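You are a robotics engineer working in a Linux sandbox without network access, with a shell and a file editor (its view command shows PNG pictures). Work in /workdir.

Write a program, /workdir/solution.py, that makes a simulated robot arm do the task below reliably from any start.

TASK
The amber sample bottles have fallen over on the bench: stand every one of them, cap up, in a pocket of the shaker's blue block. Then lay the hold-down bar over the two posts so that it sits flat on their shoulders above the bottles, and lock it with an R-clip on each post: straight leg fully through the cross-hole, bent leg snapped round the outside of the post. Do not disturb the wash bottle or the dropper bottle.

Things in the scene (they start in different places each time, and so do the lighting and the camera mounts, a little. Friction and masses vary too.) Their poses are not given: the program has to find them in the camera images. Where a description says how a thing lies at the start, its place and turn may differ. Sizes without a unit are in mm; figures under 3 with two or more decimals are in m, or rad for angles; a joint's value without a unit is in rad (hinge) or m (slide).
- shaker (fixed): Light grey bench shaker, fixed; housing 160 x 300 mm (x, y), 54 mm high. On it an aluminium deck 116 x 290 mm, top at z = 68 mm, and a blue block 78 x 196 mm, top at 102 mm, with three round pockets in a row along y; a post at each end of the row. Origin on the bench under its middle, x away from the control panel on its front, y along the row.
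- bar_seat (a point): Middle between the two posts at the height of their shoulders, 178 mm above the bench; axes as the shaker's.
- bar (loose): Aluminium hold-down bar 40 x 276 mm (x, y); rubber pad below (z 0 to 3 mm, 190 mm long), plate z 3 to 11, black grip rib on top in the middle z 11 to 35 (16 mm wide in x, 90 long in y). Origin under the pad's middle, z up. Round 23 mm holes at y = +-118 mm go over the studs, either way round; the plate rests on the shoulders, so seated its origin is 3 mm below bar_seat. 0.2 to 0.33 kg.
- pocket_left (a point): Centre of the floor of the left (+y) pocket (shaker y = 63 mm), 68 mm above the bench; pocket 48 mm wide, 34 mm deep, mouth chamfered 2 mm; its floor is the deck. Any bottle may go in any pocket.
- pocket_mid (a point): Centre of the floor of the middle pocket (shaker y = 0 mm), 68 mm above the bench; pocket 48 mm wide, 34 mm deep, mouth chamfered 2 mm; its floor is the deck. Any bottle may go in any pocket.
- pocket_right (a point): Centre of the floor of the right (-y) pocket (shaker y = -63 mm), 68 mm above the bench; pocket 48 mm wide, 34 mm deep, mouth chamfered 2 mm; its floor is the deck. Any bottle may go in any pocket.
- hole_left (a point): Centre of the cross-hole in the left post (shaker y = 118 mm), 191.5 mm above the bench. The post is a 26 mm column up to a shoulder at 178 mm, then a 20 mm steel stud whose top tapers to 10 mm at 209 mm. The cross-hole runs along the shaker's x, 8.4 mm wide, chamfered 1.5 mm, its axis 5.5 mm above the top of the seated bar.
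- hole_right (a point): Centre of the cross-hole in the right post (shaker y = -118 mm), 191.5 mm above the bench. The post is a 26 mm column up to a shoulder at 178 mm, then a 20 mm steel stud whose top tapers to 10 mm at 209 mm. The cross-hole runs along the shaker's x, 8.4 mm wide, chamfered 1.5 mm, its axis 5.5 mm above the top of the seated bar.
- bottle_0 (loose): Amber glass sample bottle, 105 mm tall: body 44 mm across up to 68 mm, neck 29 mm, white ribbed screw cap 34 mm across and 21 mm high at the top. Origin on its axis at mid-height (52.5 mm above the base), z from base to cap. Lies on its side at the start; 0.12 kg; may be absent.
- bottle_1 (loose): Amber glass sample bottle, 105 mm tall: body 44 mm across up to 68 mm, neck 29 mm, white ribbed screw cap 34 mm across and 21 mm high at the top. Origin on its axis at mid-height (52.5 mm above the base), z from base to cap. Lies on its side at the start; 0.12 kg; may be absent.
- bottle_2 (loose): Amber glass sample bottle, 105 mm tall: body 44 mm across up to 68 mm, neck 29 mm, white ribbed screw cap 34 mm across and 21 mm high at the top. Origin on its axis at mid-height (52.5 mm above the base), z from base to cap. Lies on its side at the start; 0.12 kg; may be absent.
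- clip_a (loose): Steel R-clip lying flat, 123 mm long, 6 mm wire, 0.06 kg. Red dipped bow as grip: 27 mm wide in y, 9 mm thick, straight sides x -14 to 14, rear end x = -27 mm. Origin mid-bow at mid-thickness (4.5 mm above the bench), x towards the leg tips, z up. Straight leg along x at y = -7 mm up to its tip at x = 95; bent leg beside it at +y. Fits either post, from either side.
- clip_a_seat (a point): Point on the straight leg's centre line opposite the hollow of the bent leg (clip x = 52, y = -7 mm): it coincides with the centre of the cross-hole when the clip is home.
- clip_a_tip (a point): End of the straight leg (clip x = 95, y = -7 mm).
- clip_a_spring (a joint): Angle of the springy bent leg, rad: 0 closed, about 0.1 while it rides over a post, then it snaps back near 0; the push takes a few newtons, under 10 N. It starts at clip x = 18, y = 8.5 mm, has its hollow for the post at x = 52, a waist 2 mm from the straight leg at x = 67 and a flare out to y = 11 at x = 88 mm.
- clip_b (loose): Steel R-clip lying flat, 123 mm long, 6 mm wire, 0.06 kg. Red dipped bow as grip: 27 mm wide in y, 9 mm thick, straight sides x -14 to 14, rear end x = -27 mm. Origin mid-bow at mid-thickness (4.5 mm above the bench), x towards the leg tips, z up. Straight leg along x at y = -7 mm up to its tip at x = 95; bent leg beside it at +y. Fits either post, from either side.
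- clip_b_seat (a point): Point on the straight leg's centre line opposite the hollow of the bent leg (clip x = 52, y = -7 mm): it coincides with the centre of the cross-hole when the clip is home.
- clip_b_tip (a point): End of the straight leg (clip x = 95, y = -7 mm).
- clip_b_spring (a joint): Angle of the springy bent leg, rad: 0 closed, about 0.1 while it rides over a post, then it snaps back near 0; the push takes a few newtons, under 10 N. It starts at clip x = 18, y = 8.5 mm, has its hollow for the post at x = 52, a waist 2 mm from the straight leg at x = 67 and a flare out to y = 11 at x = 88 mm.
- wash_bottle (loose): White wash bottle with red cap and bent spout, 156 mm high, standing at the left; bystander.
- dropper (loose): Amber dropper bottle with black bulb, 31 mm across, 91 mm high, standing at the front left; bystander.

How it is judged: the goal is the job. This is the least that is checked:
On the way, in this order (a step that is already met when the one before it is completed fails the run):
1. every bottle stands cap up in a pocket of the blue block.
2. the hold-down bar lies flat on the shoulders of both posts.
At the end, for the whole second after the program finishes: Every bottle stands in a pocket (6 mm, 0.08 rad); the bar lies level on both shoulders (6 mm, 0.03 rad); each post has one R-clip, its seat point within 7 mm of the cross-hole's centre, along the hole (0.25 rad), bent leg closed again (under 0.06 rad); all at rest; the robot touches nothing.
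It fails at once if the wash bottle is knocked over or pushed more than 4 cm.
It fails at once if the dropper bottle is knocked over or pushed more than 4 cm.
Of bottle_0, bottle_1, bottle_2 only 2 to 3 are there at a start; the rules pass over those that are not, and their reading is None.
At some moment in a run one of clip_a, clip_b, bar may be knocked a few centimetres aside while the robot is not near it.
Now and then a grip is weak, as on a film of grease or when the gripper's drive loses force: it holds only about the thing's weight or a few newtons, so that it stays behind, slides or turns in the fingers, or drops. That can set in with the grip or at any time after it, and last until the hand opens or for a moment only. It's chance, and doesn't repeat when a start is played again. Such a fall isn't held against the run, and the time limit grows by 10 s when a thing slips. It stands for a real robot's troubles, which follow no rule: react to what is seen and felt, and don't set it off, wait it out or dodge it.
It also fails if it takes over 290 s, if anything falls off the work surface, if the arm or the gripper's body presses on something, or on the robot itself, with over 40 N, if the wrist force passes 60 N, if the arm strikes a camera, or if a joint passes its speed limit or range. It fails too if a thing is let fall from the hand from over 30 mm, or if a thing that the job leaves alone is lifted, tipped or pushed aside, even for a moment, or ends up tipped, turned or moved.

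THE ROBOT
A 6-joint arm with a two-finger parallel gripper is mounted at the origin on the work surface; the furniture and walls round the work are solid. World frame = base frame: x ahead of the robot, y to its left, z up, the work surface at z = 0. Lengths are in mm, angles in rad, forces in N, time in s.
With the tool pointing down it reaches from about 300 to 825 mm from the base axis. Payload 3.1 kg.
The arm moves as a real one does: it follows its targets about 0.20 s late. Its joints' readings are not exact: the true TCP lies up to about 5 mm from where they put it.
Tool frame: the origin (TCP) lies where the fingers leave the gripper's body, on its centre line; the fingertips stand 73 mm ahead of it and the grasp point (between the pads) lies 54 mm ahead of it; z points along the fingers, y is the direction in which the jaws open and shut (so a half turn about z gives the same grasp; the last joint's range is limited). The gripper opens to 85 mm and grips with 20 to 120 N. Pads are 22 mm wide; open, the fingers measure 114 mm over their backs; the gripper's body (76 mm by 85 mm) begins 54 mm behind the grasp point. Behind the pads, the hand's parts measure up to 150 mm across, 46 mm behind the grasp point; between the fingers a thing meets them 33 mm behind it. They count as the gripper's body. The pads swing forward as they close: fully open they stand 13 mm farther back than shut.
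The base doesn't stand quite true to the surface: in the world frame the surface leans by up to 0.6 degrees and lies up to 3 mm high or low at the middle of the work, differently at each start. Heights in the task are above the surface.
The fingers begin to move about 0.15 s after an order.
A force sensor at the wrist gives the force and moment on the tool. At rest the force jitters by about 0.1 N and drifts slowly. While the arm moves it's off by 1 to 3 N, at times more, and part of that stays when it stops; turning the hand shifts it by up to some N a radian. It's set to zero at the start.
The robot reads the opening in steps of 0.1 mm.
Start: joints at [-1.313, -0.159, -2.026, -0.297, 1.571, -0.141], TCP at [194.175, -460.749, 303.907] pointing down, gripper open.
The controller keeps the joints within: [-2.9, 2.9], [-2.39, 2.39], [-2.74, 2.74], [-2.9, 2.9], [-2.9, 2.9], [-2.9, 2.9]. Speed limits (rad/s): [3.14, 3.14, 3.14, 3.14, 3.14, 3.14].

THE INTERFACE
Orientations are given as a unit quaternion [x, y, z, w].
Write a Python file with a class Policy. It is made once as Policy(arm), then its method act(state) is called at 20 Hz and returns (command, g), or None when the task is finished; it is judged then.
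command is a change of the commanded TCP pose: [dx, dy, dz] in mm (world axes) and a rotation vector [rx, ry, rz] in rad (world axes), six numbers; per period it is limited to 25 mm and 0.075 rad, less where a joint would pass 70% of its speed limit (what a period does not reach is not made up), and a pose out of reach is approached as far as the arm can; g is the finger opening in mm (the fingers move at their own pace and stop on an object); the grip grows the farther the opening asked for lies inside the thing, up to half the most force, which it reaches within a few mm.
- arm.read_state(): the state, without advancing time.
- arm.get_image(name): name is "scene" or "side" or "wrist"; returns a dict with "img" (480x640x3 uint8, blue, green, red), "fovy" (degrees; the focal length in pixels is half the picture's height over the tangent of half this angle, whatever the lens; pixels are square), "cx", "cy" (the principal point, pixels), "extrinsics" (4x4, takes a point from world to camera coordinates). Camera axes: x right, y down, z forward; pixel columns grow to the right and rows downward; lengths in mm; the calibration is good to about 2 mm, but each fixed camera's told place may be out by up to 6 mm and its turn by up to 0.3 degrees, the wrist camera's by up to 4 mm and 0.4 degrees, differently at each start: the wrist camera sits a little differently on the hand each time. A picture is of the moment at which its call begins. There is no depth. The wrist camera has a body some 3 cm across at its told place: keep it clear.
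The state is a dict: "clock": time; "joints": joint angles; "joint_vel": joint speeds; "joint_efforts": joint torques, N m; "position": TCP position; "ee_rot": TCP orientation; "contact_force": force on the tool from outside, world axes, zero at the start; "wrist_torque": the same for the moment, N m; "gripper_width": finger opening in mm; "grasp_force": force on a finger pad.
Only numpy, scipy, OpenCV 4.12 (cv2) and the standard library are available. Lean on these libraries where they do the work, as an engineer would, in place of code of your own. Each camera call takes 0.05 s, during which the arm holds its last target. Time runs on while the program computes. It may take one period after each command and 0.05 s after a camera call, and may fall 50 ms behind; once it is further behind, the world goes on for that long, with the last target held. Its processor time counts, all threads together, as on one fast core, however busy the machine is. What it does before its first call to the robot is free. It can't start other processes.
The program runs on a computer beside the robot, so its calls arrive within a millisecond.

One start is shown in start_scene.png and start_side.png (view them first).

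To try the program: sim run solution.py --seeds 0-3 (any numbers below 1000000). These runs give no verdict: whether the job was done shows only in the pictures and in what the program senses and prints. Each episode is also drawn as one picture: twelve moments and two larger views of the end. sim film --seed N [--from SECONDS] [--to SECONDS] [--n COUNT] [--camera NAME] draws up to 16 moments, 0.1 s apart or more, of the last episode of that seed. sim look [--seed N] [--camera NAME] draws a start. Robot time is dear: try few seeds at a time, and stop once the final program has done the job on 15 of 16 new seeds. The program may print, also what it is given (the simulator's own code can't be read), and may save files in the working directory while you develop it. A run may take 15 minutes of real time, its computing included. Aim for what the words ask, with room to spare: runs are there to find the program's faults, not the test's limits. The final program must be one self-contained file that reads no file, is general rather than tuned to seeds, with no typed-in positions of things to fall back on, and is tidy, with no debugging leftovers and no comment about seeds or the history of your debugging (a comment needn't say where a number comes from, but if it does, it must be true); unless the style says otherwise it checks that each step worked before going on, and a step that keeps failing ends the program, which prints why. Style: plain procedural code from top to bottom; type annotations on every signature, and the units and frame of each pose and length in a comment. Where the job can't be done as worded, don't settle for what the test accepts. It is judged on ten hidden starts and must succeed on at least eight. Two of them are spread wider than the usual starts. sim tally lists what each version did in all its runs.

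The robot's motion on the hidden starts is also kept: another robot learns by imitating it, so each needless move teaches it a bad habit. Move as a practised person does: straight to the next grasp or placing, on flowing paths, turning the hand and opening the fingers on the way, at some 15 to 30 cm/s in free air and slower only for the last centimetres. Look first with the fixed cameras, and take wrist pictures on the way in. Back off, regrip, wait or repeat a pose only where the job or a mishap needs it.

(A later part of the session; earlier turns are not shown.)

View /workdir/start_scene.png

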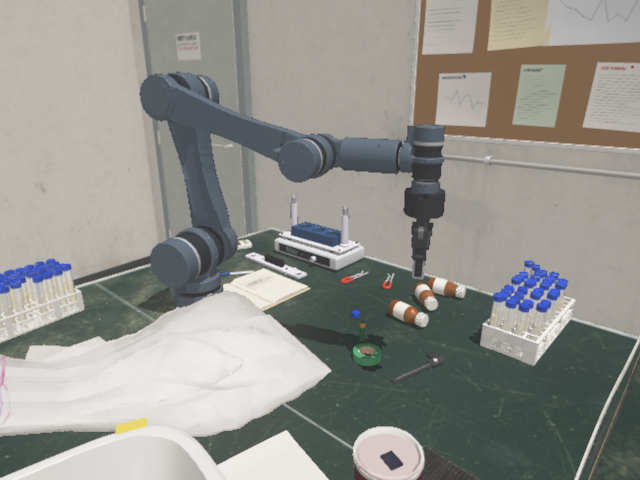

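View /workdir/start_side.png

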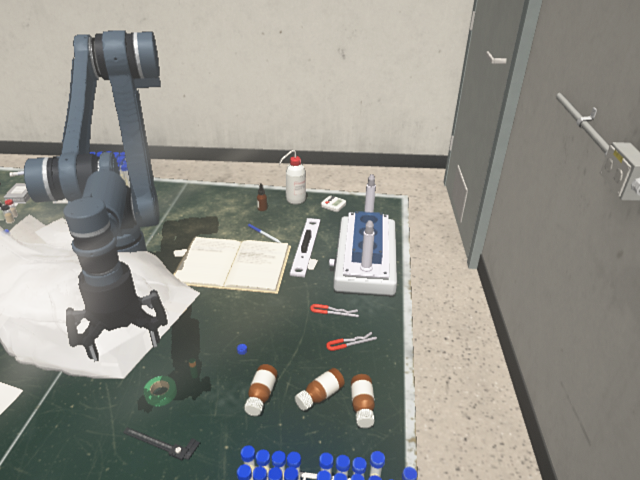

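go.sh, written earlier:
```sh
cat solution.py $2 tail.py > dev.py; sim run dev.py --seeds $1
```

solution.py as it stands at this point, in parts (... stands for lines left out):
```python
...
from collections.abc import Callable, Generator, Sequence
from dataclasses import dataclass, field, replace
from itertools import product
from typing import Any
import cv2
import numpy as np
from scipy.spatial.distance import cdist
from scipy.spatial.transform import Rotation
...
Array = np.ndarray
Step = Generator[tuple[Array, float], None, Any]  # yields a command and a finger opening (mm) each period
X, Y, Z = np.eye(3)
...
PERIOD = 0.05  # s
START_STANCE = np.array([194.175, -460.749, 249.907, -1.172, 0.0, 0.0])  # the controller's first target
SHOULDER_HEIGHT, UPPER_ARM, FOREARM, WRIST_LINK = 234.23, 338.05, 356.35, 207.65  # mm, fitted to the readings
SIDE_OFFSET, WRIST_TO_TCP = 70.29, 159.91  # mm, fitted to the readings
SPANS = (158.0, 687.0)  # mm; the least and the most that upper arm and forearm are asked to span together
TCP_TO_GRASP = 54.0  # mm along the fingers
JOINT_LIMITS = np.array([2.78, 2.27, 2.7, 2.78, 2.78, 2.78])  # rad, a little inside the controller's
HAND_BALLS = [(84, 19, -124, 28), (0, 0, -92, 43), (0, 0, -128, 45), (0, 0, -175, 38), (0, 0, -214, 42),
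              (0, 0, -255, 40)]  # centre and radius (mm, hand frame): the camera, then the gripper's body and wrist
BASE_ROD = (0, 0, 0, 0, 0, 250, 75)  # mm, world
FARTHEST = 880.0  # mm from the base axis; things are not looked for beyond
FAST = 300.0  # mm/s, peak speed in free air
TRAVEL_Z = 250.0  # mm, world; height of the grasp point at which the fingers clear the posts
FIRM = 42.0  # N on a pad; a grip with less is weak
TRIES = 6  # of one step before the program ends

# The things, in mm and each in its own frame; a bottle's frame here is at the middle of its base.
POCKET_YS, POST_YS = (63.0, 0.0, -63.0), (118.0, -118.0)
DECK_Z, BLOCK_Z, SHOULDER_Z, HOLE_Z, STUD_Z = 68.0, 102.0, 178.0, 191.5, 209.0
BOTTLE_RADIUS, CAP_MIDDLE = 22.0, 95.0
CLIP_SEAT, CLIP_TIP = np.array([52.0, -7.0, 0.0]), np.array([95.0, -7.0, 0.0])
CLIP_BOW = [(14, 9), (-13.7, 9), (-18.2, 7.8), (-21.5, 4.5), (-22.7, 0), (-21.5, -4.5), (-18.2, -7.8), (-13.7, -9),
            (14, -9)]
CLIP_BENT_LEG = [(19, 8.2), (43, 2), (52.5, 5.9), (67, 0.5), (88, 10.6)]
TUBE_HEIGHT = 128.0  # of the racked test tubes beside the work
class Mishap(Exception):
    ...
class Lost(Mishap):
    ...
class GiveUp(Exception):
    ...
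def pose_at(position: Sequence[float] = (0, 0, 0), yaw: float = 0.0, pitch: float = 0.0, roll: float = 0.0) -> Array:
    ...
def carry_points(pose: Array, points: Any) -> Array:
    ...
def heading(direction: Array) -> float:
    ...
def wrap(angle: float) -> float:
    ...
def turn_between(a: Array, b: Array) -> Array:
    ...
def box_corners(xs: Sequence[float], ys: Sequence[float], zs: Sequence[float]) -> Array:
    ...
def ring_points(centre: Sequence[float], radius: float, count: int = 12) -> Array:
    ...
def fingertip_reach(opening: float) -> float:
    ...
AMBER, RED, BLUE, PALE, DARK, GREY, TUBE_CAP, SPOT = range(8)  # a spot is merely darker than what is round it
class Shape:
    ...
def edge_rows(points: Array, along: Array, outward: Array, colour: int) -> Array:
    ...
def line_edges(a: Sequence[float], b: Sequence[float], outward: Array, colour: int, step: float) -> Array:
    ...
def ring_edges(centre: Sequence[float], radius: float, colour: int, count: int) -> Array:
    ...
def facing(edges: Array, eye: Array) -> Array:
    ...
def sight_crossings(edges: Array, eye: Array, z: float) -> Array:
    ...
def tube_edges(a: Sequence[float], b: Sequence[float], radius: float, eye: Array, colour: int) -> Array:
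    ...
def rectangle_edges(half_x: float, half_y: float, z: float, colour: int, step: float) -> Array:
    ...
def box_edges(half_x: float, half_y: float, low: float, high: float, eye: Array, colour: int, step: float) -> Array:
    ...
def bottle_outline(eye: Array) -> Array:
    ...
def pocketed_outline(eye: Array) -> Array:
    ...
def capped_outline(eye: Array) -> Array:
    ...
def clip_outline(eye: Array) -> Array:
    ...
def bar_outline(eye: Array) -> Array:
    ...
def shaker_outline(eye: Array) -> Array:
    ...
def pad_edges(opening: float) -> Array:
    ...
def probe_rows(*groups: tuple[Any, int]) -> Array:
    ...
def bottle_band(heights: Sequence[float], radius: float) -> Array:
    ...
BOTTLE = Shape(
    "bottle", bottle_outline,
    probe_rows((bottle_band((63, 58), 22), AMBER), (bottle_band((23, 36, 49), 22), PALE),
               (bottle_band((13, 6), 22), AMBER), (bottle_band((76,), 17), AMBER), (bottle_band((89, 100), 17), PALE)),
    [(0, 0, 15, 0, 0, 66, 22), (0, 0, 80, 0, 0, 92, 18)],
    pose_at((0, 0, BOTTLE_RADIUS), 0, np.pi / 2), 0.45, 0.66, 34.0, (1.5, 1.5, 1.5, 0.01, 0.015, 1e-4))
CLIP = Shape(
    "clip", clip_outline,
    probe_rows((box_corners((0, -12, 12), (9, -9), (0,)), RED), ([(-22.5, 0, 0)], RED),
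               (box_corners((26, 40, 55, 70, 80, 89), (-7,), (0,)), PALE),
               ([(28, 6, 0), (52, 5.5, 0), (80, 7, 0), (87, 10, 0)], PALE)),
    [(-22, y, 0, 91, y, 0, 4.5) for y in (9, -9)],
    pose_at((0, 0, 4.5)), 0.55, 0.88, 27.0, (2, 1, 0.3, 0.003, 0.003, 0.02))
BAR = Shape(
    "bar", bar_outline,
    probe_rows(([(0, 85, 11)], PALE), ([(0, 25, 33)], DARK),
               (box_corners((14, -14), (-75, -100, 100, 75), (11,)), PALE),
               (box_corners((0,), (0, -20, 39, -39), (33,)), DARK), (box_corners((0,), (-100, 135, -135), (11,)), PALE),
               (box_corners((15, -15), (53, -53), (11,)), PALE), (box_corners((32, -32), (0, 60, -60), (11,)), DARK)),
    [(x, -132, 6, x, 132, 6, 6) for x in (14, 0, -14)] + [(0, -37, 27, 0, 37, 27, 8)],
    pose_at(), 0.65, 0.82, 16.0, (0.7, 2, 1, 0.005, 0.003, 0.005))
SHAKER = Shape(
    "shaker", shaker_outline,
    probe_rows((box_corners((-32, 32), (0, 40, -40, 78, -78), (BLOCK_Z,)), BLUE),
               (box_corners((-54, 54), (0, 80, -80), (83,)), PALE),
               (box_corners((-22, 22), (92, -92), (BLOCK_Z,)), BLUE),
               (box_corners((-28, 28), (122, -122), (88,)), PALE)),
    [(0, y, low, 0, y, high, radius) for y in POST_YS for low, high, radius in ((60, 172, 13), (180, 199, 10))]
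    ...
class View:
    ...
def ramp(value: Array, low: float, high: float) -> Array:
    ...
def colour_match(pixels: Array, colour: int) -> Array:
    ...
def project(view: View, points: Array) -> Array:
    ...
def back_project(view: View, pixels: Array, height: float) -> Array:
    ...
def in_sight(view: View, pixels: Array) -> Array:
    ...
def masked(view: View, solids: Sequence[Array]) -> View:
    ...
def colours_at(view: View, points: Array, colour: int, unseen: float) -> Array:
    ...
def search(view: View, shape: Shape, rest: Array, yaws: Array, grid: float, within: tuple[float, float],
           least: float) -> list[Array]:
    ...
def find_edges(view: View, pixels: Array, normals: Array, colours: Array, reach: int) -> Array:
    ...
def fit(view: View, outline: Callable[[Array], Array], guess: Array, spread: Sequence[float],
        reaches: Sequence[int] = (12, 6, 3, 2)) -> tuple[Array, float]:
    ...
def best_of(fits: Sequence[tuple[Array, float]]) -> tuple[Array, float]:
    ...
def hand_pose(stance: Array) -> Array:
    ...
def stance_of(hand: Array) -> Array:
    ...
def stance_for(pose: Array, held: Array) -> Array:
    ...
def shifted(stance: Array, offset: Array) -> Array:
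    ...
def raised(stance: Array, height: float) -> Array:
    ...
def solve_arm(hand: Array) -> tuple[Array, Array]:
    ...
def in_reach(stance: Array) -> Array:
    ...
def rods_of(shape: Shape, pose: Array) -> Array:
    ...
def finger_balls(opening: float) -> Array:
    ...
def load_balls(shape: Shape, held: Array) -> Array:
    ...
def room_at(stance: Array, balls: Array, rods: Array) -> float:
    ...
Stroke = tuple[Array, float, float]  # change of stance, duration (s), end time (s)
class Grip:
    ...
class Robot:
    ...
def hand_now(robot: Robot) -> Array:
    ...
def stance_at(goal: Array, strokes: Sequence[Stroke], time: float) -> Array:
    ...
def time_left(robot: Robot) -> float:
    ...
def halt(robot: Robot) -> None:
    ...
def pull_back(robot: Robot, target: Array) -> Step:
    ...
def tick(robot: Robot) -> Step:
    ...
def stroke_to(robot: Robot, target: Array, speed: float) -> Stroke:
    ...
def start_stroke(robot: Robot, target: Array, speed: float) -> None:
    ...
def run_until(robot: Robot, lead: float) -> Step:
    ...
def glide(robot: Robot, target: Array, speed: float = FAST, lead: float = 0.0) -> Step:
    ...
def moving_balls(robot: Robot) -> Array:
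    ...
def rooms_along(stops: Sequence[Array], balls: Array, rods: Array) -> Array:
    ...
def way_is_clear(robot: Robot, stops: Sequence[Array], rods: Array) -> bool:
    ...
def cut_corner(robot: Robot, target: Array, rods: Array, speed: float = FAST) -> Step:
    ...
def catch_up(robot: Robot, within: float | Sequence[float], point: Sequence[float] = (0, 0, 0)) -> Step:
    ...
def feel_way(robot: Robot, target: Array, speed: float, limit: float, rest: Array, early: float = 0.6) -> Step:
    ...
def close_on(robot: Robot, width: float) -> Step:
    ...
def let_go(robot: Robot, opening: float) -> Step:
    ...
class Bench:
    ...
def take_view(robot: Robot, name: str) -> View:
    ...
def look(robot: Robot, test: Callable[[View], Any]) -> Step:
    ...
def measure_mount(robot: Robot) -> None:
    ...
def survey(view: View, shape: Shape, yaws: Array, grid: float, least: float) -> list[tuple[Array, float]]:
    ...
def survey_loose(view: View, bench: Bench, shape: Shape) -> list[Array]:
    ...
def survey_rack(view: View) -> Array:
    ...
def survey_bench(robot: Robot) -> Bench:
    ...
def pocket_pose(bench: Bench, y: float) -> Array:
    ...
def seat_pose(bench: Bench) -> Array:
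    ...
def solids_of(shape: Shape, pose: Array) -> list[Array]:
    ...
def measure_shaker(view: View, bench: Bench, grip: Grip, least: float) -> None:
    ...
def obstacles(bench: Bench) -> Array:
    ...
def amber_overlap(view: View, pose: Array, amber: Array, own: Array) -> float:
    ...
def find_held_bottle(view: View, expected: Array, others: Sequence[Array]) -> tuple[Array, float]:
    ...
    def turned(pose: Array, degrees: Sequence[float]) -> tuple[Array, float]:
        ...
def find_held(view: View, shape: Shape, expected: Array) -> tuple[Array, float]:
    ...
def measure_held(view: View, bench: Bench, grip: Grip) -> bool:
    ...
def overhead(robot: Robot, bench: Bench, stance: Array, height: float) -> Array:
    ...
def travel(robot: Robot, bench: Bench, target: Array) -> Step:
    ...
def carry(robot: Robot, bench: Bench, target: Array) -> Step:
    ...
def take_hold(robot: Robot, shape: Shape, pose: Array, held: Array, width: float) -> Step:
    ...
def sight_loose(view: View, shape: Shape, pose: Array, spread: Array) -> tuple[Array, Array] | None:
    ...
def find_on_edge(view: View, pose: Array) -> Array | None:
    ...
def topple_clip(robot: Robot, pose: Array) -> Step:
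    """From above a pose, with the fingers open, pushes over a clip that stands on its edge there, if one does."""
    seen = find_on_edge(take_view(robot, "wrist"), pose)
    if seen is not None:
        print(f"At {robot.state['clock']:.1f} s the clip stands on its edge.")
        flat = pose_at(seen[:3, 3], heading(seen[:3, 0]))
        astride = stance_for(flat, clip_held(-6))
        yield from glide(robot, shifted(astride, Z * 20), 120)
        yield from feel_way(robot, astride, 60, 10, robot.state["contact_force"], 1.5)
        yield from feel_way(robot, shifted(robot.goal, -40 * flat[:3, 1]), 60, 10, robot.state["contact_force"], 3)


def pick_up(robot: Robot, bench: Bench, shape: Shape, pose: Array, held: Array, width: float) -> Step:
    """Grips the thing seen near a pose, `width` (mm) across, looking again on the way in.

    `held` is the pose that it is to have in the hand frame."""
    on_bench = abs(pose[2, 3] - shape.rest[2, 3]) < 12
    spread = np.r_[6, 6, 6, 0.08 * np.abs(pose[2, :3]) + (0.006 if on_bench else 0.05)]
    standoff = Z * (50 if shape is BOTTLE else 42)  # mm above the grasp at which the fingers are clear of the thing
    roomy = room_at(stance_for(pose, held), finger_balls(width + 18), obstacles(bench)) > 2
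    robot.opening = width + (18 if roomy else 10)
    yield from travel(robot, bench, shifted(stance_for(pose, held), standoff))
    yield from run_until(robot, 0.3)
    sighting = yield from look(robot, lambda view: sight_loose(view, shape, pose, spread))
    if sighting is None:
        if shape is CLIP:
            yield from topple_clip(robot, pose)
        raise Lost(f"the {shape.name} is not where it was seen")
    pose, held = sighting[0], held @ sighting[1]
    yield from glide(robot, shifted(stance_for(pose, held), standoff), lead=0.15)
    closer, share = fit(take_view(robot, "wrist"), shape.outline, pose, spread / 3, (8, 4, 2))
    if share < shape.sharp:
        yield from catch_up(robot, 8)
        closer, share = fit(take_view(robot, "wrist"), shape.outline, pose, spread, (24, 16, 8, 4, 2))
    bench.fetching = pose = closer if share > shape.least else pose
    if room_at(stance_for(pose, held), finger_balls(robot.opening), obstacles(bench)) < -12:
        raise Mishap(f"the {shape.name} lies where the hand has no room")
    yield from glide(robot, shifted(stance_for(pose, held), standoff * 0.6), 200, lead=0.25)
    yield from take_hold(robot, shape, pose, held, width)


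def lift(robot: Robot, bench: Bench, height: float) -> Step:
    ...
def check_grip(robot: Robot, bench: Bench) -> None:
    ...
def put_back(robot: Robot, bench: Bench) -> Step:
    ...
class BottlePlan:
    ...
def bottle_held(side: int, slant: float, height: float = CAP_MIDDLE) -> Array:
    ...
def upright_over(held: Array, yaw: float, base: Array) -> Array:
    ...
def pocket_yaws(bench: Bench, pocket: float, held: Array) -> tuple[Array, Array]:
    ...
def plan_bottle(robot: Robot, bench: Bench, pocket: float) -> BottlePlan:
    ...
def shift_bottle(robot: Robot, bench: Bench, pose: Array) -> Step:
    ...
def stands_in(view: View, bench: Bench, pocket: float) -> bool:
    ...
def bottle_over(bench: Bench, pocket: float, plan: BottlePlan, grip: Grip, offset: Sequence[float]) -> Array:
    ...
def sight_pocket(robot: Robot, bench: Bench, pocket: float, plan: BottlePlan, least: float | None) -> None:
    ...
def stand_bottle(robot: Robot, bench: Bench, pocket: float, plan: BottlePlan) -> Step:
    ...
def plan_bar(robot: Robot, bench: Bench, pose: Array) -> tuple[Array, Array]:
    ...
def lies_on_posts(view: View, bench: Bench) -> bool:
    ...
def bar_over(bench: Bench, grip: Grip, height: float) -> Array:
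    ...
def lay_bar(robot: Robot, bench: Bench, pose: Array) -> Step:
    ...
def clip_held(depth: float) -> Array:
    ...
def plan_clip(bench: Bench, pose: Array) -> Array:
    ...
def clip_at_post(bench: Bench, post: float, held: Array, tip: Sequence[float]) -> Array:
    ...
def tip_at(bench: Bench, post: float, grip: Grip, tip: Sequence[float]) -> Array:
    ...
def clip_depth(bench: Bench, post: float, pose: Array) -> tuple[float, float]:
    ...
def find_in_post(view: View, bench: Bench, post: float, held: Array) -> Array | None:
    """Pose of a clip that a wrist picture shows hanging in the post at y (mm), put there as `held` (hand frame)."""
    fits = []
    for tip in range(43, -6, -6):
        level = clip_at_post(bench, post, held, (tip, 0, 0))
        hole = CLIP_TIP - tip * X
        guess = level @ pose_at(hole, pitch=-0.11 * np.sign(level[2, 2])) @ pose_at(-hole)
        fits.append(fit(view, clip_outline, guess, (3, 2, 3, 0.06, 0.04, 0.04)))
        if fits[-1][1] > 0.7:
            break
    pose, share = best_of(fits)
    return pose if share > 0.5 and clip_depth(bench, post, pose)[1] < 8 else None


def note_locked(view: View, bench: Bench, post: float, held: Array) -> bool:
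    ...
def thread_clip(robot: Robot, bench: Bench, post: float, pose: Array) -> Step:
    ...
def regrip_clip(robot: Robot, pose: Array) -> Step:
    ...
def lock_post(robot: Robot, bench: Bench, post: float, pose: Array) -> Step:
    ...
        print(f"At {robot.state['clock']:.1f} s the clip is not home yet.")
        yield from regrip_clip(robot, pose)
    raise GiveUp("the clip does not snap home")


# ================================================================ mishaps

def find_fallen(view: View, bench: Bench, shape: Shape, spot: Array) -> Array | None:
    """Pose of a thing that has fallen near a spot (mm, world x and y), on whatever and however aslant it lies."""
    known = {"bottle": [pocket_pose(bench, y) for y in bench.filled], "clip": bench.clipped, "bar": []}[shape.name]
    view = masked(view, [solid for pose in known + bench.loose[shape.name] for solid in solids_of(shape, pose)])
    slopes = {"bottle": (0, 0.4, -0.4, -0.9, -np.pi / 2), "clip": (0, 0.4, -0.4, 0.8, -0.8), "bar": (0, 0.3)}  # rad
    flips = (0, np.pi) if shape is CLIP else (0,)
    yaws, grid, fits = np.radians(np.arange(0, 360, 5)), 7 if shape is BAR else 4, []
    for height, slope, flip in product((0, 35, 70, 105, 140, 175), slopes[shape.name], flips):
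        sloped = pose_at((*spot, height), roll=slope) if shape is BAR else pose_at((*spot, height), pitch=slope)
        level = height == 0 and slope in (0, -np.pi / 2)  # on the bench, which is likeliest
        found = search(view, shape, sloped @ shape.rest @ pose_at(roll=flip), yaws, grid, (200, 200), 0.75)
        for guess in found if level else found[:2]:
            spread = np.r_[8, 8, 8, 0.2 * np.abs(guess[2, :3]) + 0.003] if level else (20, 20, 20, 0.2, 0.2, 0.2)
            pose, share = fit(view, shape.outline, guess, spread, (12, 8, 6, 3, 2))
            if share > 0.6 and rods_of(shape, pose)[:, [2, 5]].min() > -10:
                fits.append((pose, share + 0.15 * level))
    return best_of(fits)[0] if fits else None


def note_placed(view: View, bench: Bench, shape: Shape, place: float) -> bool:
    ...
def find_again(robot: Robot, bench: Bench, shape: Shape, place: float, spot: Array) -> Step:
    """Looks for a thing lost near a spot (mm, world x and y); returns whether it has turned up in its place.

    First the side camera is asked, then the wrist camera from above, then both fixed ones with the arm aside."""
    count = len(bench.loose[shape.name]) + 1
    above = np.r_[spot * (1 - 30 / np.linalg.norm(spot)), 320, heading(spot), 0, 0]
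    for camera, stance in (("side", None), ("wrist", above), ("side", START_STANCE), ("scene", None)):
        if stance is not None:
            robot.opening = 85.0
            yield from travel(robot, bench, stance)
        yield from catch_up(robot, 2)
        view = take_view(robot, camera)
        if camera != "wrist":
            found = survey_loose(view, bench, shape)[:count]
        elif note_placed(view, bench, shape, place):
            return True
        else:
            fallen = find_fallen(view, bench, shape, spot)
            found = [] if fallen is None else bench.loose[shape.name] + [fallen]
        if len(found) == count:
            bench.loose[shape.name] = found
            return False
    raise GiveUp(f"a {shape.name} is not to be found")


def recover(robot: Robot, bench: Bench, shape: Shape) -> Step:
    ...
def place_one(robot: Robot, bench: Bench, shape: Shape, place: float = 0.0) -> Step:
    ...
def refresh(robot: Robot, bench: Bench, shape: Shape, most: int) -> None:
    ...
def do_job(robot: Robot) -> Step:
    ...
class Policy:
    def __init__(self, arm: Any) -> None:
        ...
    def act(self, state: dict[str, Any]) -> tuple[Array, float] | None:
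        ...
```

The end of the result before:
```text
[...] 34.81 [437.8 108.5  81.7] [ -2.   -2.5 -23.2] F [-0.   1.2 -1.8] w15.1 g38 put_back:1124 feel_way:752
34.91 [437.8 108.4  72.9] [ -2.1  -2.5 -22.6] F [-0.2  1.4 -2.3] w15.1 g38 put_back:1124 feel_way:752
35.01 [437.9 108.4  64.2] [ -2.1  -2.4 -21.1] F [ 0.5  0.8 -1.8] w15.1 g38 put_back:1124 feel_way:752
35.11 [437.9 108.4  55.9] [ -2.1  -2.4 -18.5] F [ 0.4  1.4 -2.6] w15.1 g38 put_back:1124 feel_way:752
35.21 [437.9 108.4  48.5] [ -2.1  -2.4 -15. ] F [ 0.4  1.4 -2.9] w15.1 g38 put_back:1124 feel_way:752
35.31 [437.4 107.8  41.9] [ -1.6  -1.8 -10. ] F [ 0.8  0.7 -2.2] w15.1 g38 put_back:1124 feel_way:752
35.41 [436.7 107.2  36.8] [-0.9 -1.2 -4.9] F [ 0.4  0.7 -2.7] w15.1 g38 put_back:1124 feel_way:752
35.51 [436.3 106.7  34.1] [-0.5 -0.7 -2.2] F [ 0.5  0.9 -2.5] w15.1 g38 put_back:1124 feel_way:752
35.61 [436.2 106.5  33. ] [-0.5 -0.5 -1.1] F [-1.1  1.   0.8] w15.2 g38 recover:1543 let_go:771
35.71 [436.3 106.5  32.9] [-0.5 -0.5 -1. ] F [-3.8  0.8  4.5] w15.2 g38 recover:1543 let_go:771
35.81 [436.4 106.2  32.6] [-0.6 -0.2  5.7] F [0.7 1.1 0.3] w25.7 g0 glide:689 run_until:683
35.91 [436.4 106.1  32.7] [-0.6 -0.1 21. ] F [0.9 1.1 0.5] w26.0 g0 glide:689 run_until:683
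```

```bash
cd /workdir && python3 - <<'E'
s=open('solution.py').read()
def rep(a,b):
    global s
    assert s.count(a)==1,(s.count(a),a)
    s=s.replace(a,b)
rep('''        flat = pose_at(seen[:3, 3], heading(seen[:3, 0]))
        astride = stance_for(flat, clip_held(-6))
''','''        flat = pose_at(np.r_[seen[:2, 3], pose[2, 3]], heading(seen[:3, 0]))  # its height hardly shows from above
        astride = stance_for(flat, clip_held(-12))
''')
rep("FIRM = 42.0","FIRM = 50.0")
open('solution.py','w').write(s)
E
python3 - <<'E'
import pickle,glob,numpy as np
for f in sorted(glob.glob('/workdir/d/r*.pkl')):
    L=pickle.load(open(f,'rb'))
    F=np.array([s[0]['grasp_force'] for s,g in zip(L['st'],L['grip']) if g]);print(f[-9:-4],np.sort(F[F>44])[:5].round(),end='; ')
E
cat > drops.py <<'E'

DROPS={'f8180':{('bottle',1):2.9,('clip',1):2.5},'3d173':{('bottle',2):1.7,('clip',1):3.0}}
E
bash go.sh 2-3 drops.py | grep -v -e printed -e drawn
```

```text
09742 [49. 59. 59. 59. 59.]; 0fe62 [59. 59. 59. 59. 59.]; 1c637 [59. 59. 59. 59. 59.]; 3124c [49. 59. 59. 59. 59.]; 36ac0 [59. 59. 59. 59. 59.]; 3801b [49. 59. 59. 59. 59.]; 39c7c [59. 59. 59. 59. 59.]; 3d173 [49. 59. 59. 59. 59.]; 46122 [59. 59. 59. 59. 59.]; 62973 [59. 59. 59. 59. 59.]; 788fa [59. 59. 59. 59. 59.]; 80444 [56. 59. 59. 59. 59.]; 83ca6 [47. 59. 59. 59. 59.]; 87091 [59. 59. 59. 59. 59.]; a3deb [59. 59. 59. 59. 59.]; aea4d [59. 59. 59. 59. 59.]; ca5e9 [48. 59. 59. 59. 59.]; f1d98 [44. 59. 59. 59. 59.]; f8180 [59. 59. 59. 59. 59.]; f9e95 [59. 59. 59. 59. 59.]; fcc32 [59. 59. 59. 59. 59.]; seed 2: ran (68.17 s, 0.42 s of it while the program computed)
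  peaks (forces smoothed over 0.04 s; joint_speed as a share of its limit): {'wrist_N': 12.75, 'joint_speed': 0.61}
    ID f8180
    TEST DROP bottle at 6.2 [508. 155. 224.]
    At 6.7 s the bottle slipped out of the fingers.
    TEST DROP clip at 47.8 [473. 255. 219.]
    At 48.4 s the clip slipped out of the fingers.
    Done: 3 bottles stand in the block and the bar is locked on both posts.
seed 3: ran (55.16 s, 0.16 s of it while the program computed)
  peaks (forces smoothed over 0.04 s; joint_speed as a share of its limit): {'wrist_N': 9.71, 'joint_speed': 0.62}
    ID 3d173
    TEST DROP bottle at 13.7 [ 470. -169.  166.]
    At 14.2 s the bottle slipped out of the fingers.
    TEST DROP clip at 37.6 [471. 239. 209.]
    At 38.1 s the clip slipped out of the fingers.
    Done: 2 bottles stand in the block and the bar is locked on both posts.
2 run
```

```bash
cd /workdir && python3 - <<'E'
import pickle,glob,numpy as np
for f in ('3124c','3801b','80444'):
    L=pickle.load(open(f'/workdir/d/r{f}.pkl','rb'))
    print(f,[(round(s[0]['clock'],2),round(s[0]['grasp_force']),round(s[0]['gripper_width'],1),s[3][-2:]) for s,g in zip(L['st'],L['grip']) if g and s[0]['grasp_force']<58])
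E
ls -t pics | head -3; cp pics/$(ls -t pics | grep '_2.png' | head -1) a.png
```

View /workdir/a.png

```text
3124c [(6.42, 49, 32.4, ['stand_bottle:1218', 'run_until:674']), (6.47, 11, 33.5, ['stand_bottle:1218', 'run_until:674']), (6.53, 9, 33.5, ['stand_bottle:1224', 'catch_up:722'])]
3801b [(17.25, 49, 32.4, ['stand_bottle:1149', 'feel_way:700']), (17.3, 11, 33.5, ['stand_bottle:1149', 'feel_way:700']), (17.35, 8, 33.5, ['stand_bottle:1149', 'feel_way:700']), (34.5, 0, 19.0, ['lay_bar:1203', 'catch_up:679']), (34.55, 0, 19.0, ['lay_bar:1203', 'catch_up:679']), (34.6, 0, 19.0, ['lay_bar:1203', 'catch_up:679']), (34.65, 0, 19.0, ['lay_bar:1203', 'catch_up:679']), (34.7, 0, 13.1, ['lay_bar:1203', 'catch_up:679'])]
80444 [(14.72, 56, 32.0, ['stand_bottle:1231', 'run_until:676'])]
film_47_3.png
film_47_2.png
film_45_26.png
```

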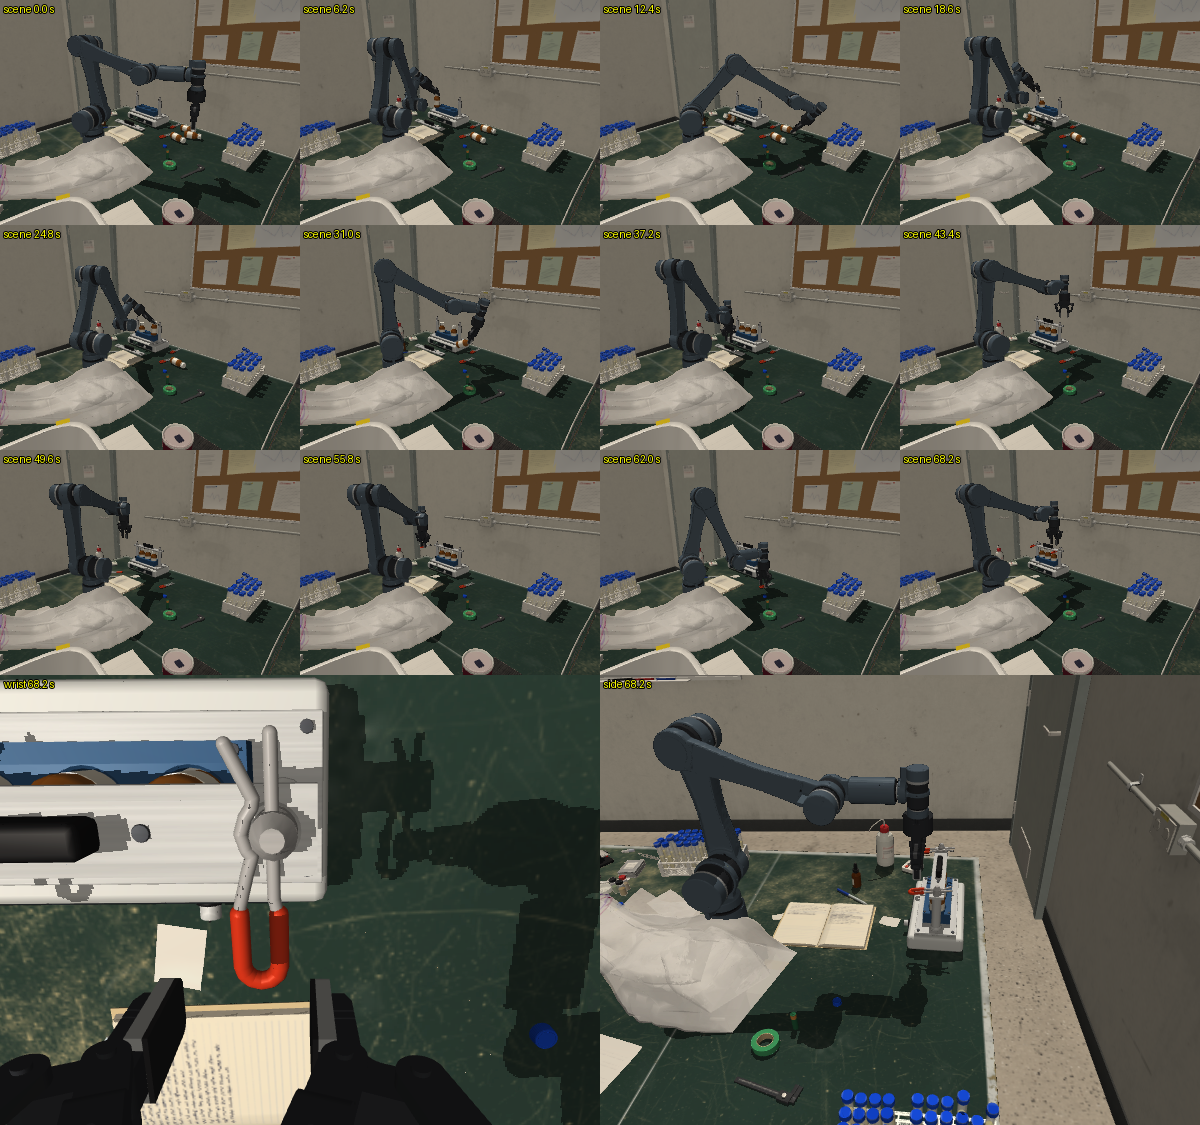

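```bash
cd /workdir && cat > drops.py <<'E'

import sys as _s
_fw=feel_way;_n=[0,0]
def feel_way(robot,target,speed,limit,rest,early=.6):
    who=_s._getframe(1).f_code.co_name
    if who=='lock_post':
        _n[0]+=1
        if _n[0]==1: target=shifted(target,-X*20);print('TEST short push')
    if who=='thread_clip' and _n[0]>=2 and not _n[1]:
        _n[1]=1;r=yield from _fw(robot,shifted(target,X*4),speed,limit,rest,1.5);print('TEST drop in hole');o=robot.opening;robot.opening=31
        for _ in range(8): yield from tick(robot)
        robot.opening=o
        for _ in range(10): yield from tick(robot)
        return r
    return (yield from _fw(robot,target,speed,limit,rest,early))
E
bash go.sh 21 drops.py | grep -v -e printed -e drawn; python3 rep.py 39c7c f 30 99 | grep -v -e find_fallen -e "q=0.[0-3]" | cut -c1-150 | head -50; python3 rep.py 39c7c i 31 99
```

View /workdir/a.png

```text
seed 21: ran (65.74 s, 0.19 s of it while the program computed)
  peaks (forces smoothed over 0.04 s; joint_speed as a share of its limit): {'wrist_N': 14.25, 'joint_speed': 0.59}
    ID 39c7c
    TEST short push
    At 33.5 s the clip is not home yet.
    At 42.5 s the clip has slipped in the fingers.
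    TEST drop in hole
    At 53.1 s the clip slipped out of the fingers.
    At 56.6 s the clip is not where it was seen.
    At 58.9 s the clip is not where it was seen.
    At 61.0 s the clip is not where it was seen.
    At 63.1 s the clip is not where it was seen.
    Stopped: 6 tries to place a clip have failed.
1 run
30.24 v25 shaker measure_shaker/thread_clip/loc q=1.00 [611.8 142.7  -5.1  -5.7   0.1  -0.1] d [ 0.2 -0.   0.   0.   0.  -0. ]
30.89 v26 clip_o find_held/measure_held/thread_ q=0.94 [  -0.1    0.    17.    -1.    -2.5 -180. ] d [ 0.4 -0.  -0.3  0.4  2.4  0. ]
30.89 v26 clip_o find_held/measure_held/thread_ q=0.83 [  -0.5    0.    16.7   -0.6   -0.1 -180. ] d [-0.  -0.  -0.1  0.  -0.   0. ]
30.89 v26 shaker measure_shaker/thread_clip/loc q=1.00 [611.8 141.   -5.1  -5.7   0.1  -0.1] d [ 0.2 -1.7 -0.  -0.   0.   0. ]
33.24 v27 clip_o find_in_post/note_locked/look q=0.49 [560.6 275.1 178.6  -6.1  -5.8  -0.3] d [-1.   3.2 -0.7 -0.3  0.4 -0.2]
33.24 v27 clip_o find_in_post/note_locked/look q=0.74 [553.8 275.7 178.7  -5.8  -5.   -0.7] d [-1.8  3.1  0.2 -0.1  1.2 -0.7]
33.49 v28 clip_o find_in_post/note_locked/look q=0.43 [565.8 274.2 181.4  -5.8  -6.3  -0. ] d [-1.5  2.7  1.5 -0.1 -0.1  0. ]
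33.49 v28 clip_o find_in_post/note_locked/look q=0.50 [561.  275.1 178.4  -6.   -5.8   0. ] d [-0.7  3.2 -0.9 -0.3  0.4  0. ]
33.49 v28 clip_o find_in_post/note_locked/look q=0.74 [553.4 275.8 178.4  -5.8  -5.6  -0.1] d [-2.3  3.1 -0.  -0.1  0.6 -0. ]
33.49 v29 clip_o find_in_post/lock_post/place_o q=0.41 [565.7 274.1 181.4  -5.6  -6.3   0.1] d [-1.6  2.6  1.5  0.1 -0.   0.2]
33.49 v29 clip_o find_in_post/lock_post/place_o q=0.50 [560.7 275.1 178.4  -6.   -5.6  -0.1] d [-1.   3.1 -0.8 -0.3  0.6 -0.1]
33.49 v29 clip_o find_in_post/lock_post/place_o q=0.74 [553.4 275.8 178.3  -5.9  -5.5  -0.5] d [-2.3  3.1 -0.1 -0.2  0.7 -0.4]
36.59 v30 clip_o find_in_post/note_locked/look q=0.84 [572.8 270.7 179.9  -3.   -5.5  -0.6] d [-0.4 -0.  -0.7  2.7  0.7 -0.3]
38.54 v32 clip_o sight_loose/look/pick_up q=1.00 [ 555.6 -153.6    3.1    0.9    0.    -0. ] d [ 0.6  0.6 -1.4 -0.6  0.  -0. ]
38.54 v32 clip_o sight_loose/look/pick_up q=0.56 [ 554.7 -153.9    1.1   -0.3    0.   180. ] d [-1.5 -2.3  3.4  3.3 -0.  -0. ]
38.74 v33 clip_o pick_up/thread_clip/lock_post q=0.99 [ 556.  -153.1    4.1    0.7    0.    -0. ] d [ 0.4  0.4  1.  -0.2  0.  -0. ]
40.29 v34 clip_o find_held/measure_held/check_g q=0.99 [   0.2   -0.    16.5   -0.4   -1.6 -180. ] d [ 0.6 -0.3 -0.1  0.4  1.5  0. ]
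40.29 v34 clip_o find_held/measure_held/check_g q=1.00 [   0.    -0.    16.5   -0.2   -0.1 -180. ] d [ 0.4 -0.3 -0.   0.2  0.   0. ]
41.34 v35 shaker measure_shaker/thread_clip/loc q=1.00 [612.  141.   -5.1  -5.7   0.1  -0.1] d [ 0.2 -0.  -0.  -0.   0.  -0. ]
47.79 v37 clip_o sight_loose/look/pick_up q=1.00 [ 559.1 -152.6    4.     0.4    0.1   -0. ] d [-4.3 -3.6 -0.1  2.7  0.1 -0. ]
47.79 v37 clip_o sight_loose/look/pick_up q=0.47 [ 558.7 -152.6    3.5    0.3   -0.   180. ] d [ 1.  -1.2  0.6  1.9  0.   0. ]
47.99 v38 clip_o pick_up/thread_clip/lock_post q=1.00 [ 559.1 -152.6    4.1    0.4    0.1   -0. ] d [ 0.1 -0.   0.1 -0.   0.   0. ]
49.49 v39 clip_o find_held/measure_held/check_g q=0.99 [  -0.1   -0.    16.7   -0.2   -1.5 -180. ] d [ 0.4 -0.2 -0.1  0.2  1.4  0. ]
49.49 v39 clip_o find_held/measure_held/check_g q=1.00 [  -0.3   -0.    16.6   -0.    -0.1 -180. ] d [ 0.2 -0.2 -0.1  0.1  0.   0. ]
50.54 v40 shaker measure_shaker/thread_clip/loc q=0.93 [612.  141.   -5.1  -5.7   0.1  -0.1] d [-0.  0.  0. -0. -0. -0.]
51.24 v41 clip_o find_held/measure_held/thread_ q=0.94 [   0.1   -0.    16.8   -0.4   -2.6 -179.9] d [ 0.4  0.  -0.2  0.3  2.4  0. ]
51.24 v41 clip_o find_held/measure_held/thread_ q=0.88 [  -0.3    0.    16.7   -0.1   -0.1 -179.9] d [ 0.  -0.  -0.   0.1  0.   0. ]
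51.24 v41 shaker measure_shaker/thread_clip/loc q=0.89 [612.1 142.9  -5.1  -5.8   0.1  -0.1] d [-0.1  1.9  0.  -0.   0.  -0. ]
```

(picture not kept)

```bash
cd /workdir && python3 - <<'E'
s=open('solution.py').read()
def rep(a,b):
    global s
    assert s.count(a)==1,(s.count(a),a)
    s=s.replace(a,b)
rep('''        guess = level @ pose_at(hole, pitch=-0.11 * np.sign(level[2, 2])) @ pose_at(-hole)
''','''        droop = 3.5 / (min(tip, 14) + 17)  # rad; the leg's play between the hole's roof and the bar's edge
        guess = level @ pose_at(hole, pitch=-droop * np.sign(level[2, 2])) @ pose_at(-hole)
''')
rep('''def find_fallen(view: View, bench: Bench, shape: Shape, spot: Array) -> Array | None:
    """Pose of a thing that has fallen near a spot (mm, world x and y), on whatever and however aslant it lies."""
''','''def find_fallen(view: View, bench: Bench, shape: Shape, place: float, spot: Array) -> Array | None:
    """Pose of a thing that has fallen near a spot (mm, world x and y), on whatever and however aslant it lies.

    A clip may also hang in its post, at y = `place` (mm, shaker frame)."""
    flips = (0, np.pi) if shape is CLIP else (0,)
    for flip in flips if shape is CLIP else ():
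        hanging = find_in_post(view, bench, place, clip_held(0) @ pose_at(roll=flip))
        if hanging is not None:
            return hanging
''')
rep('''  # rad
    flips = (0, np.pi) if shape is CLIP else (0,)
''','''  # rad
''')
rep("find_fallen(view, bench, shape, spot)","find_fallen(view, bench, shape, place, spot)")
rep('''    for camera, stance in (("side", None), ("wrist", above), ("side", START_STANCE), ("scene", None)):
''','''    looks = [("side", None), ("wrist", above), ("side", START_STANCE), ("scene", None)]
    if shape is CLIP and np.linalg.norm(spot - carry_points(bench.shaker, (0, place, 0))[:2]) < 140:
        del looks[0]  # from the side, a clip that hangs in the post looks like one on the bench behind it
    for camera, stance in looks:
''')
rep('''    roomy = room_at(stance_for(pose, held), finger_balls(width + 18), obstacles(bench)) > 2
    robot.opening = width + (18 if roomy else 10)
''','''    room = room_at(stance_for(pose, held), finger_balls(width + 18), obstacles(bench))
    if room < -20:
        raise Lost(f"the {shape.name} seems to lie where the hand has no room")
    robot.opening = width + (18 if room > 2 else 10)
''')
open('solution.py','w').write(s)
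E
sed -i 's/if _n\[0\]==1: target=shifted(target,-X\*20);print(.TEST short push.)/pass/; s/and _n\[0\]>=2 and/and _n[0]>=1 and/' drops.py; bash go.sh 21 drops.py | grep -v -e printed -e drawn; python3 rep.py 39c7c f 36 99 | grep -v -e "q=0.[0-3]" | cut -c1-150 | tail -22; python3 rep.py 39c7c i 39 99
```

View /workdir/a.png

```text
seed 21: ran (47.81 s, 0.16 s of it while the program computed)
  peaks (forces smoothed over 0.04 s; joint_speed as a share of its limit): {'wrist_N': 14.34, 'joint_speed': 0.59}
    ID 39c7c
    TEST drop in hole
    At 40.8 s the clip slipped out of the fingers.
    Done: 2 bottles stand in the block and the bar is locked on both posts.
1 run
37.16 v31 clip_o find_held/measure_held/check_g q=0.99 [   0.2   -0.    16.6   -0.4   -1.6 -180. ] d [ 0.5 -0.3 -0.1  0.4  1.5  0. ]
37.16 v31 clip_o find_held/measure_held/check_g q=1.00 [  -0.    -0.    16.5   -0.2   -0.1 -180. ] d [ 0.3 -0.3 -0.   0.2  0.   0. ]
38.21 v32 shaker measure_shaker/thread_clip/loc q=1.00 [612.  141.   -5.1  -5.7   0.1  -0.1] d [ 0.2 -0.  -0.  -0.   0.  -0. ]
38.96 v33 clip_o find_held/measure_held/thread_ q=0.94 [   0.4   -0.    16.6   -0.6   -2.9 -179.9] d [ 0.4 -0.  -0.1  0.4  2.8  0. ]
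38.96 v33 clip_o find_held/measure_held/thread_ q=0.90 [  -0.1   -0.    16.6   -0.3   -0.1 -180. ] d [-0.1 -0.  -0.1  0.1  0.   0. ]
38.96 v33 shaker measure_shaker/thread_clip/loc q=0.89 [612.1 142.8  -5.1  -5.8   0.1  -0.1] d [-0.1  1.8  0.  -0.   0.  -0. ]
42.36 v34 clip_o find_in_post/note_locked/note_ q=0.42 [541.2  38.3 179.4  -6.2  -6.    0.1] d [-2.8 -0.3 -0.4 -0.5  0.3  0.1]
42.36 v34 clip_o find_in_post/note_locked/note_ q=0.45 [539.5  38.8 179.8  -6.4  -6.3   0.1] d [ 1.5 -0.   0.2 -0.7  0.   0.1]
42.36 v34 clip_o find_in_post/note_locked/note_ q=0.50 [531.1  39.4 178.2  -6.2  -6.2   0.2] d [-1.1 -0.2 -0.4 -0.4  0.2  0.2]
42.36 v34 clip_o find_in_post/note_locked/note_ q=0.89 [518.6  40.9 176.4  -6.3  -5.7   0. ] d [-7.8 -0.  -0.9 -0.6  0.7  0.1]
42.36 v34 clip_o find_in_post/find_fallen/find_ q=0.42 [541.2  38.3 179.4  -6.2  -6.    0.1] d [-2.8 -0.3 -0.4 -0.5  0.3  0.1]
42.36 v34 clip_o find_in_post/find_fallen/find_ q=0.45 [539.5  38.8 179.8  -6.4  -6.3   0.1] d [ 1.5 -0.   0.2 -0.7  0.   0.1]
42.36 v34 clip_o find_in_post/find_fallen/find_ q=0.50 [531.1  39.4 178.2  -6.2  -6.2   0.2] d [-1.1 -0.2 -0.4 -0.4  0.2  0.2]
42.36 v34 clip_o find_in_post/find_fallen/find_ q=0.89 [518.6  40.9 176.4  -6.3  -5.7   0. ] d [-7.8 -0.  -0.9 -0.6  0.7  0.1]
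46.26 v35 clip_o find_in_post/note_locked/look q=0.81 [548.4  39.1 180.8  -5.3  -5.9  -0.6] d [-1.6  1.2  0.2  0.4  0.5 -0.5]
```

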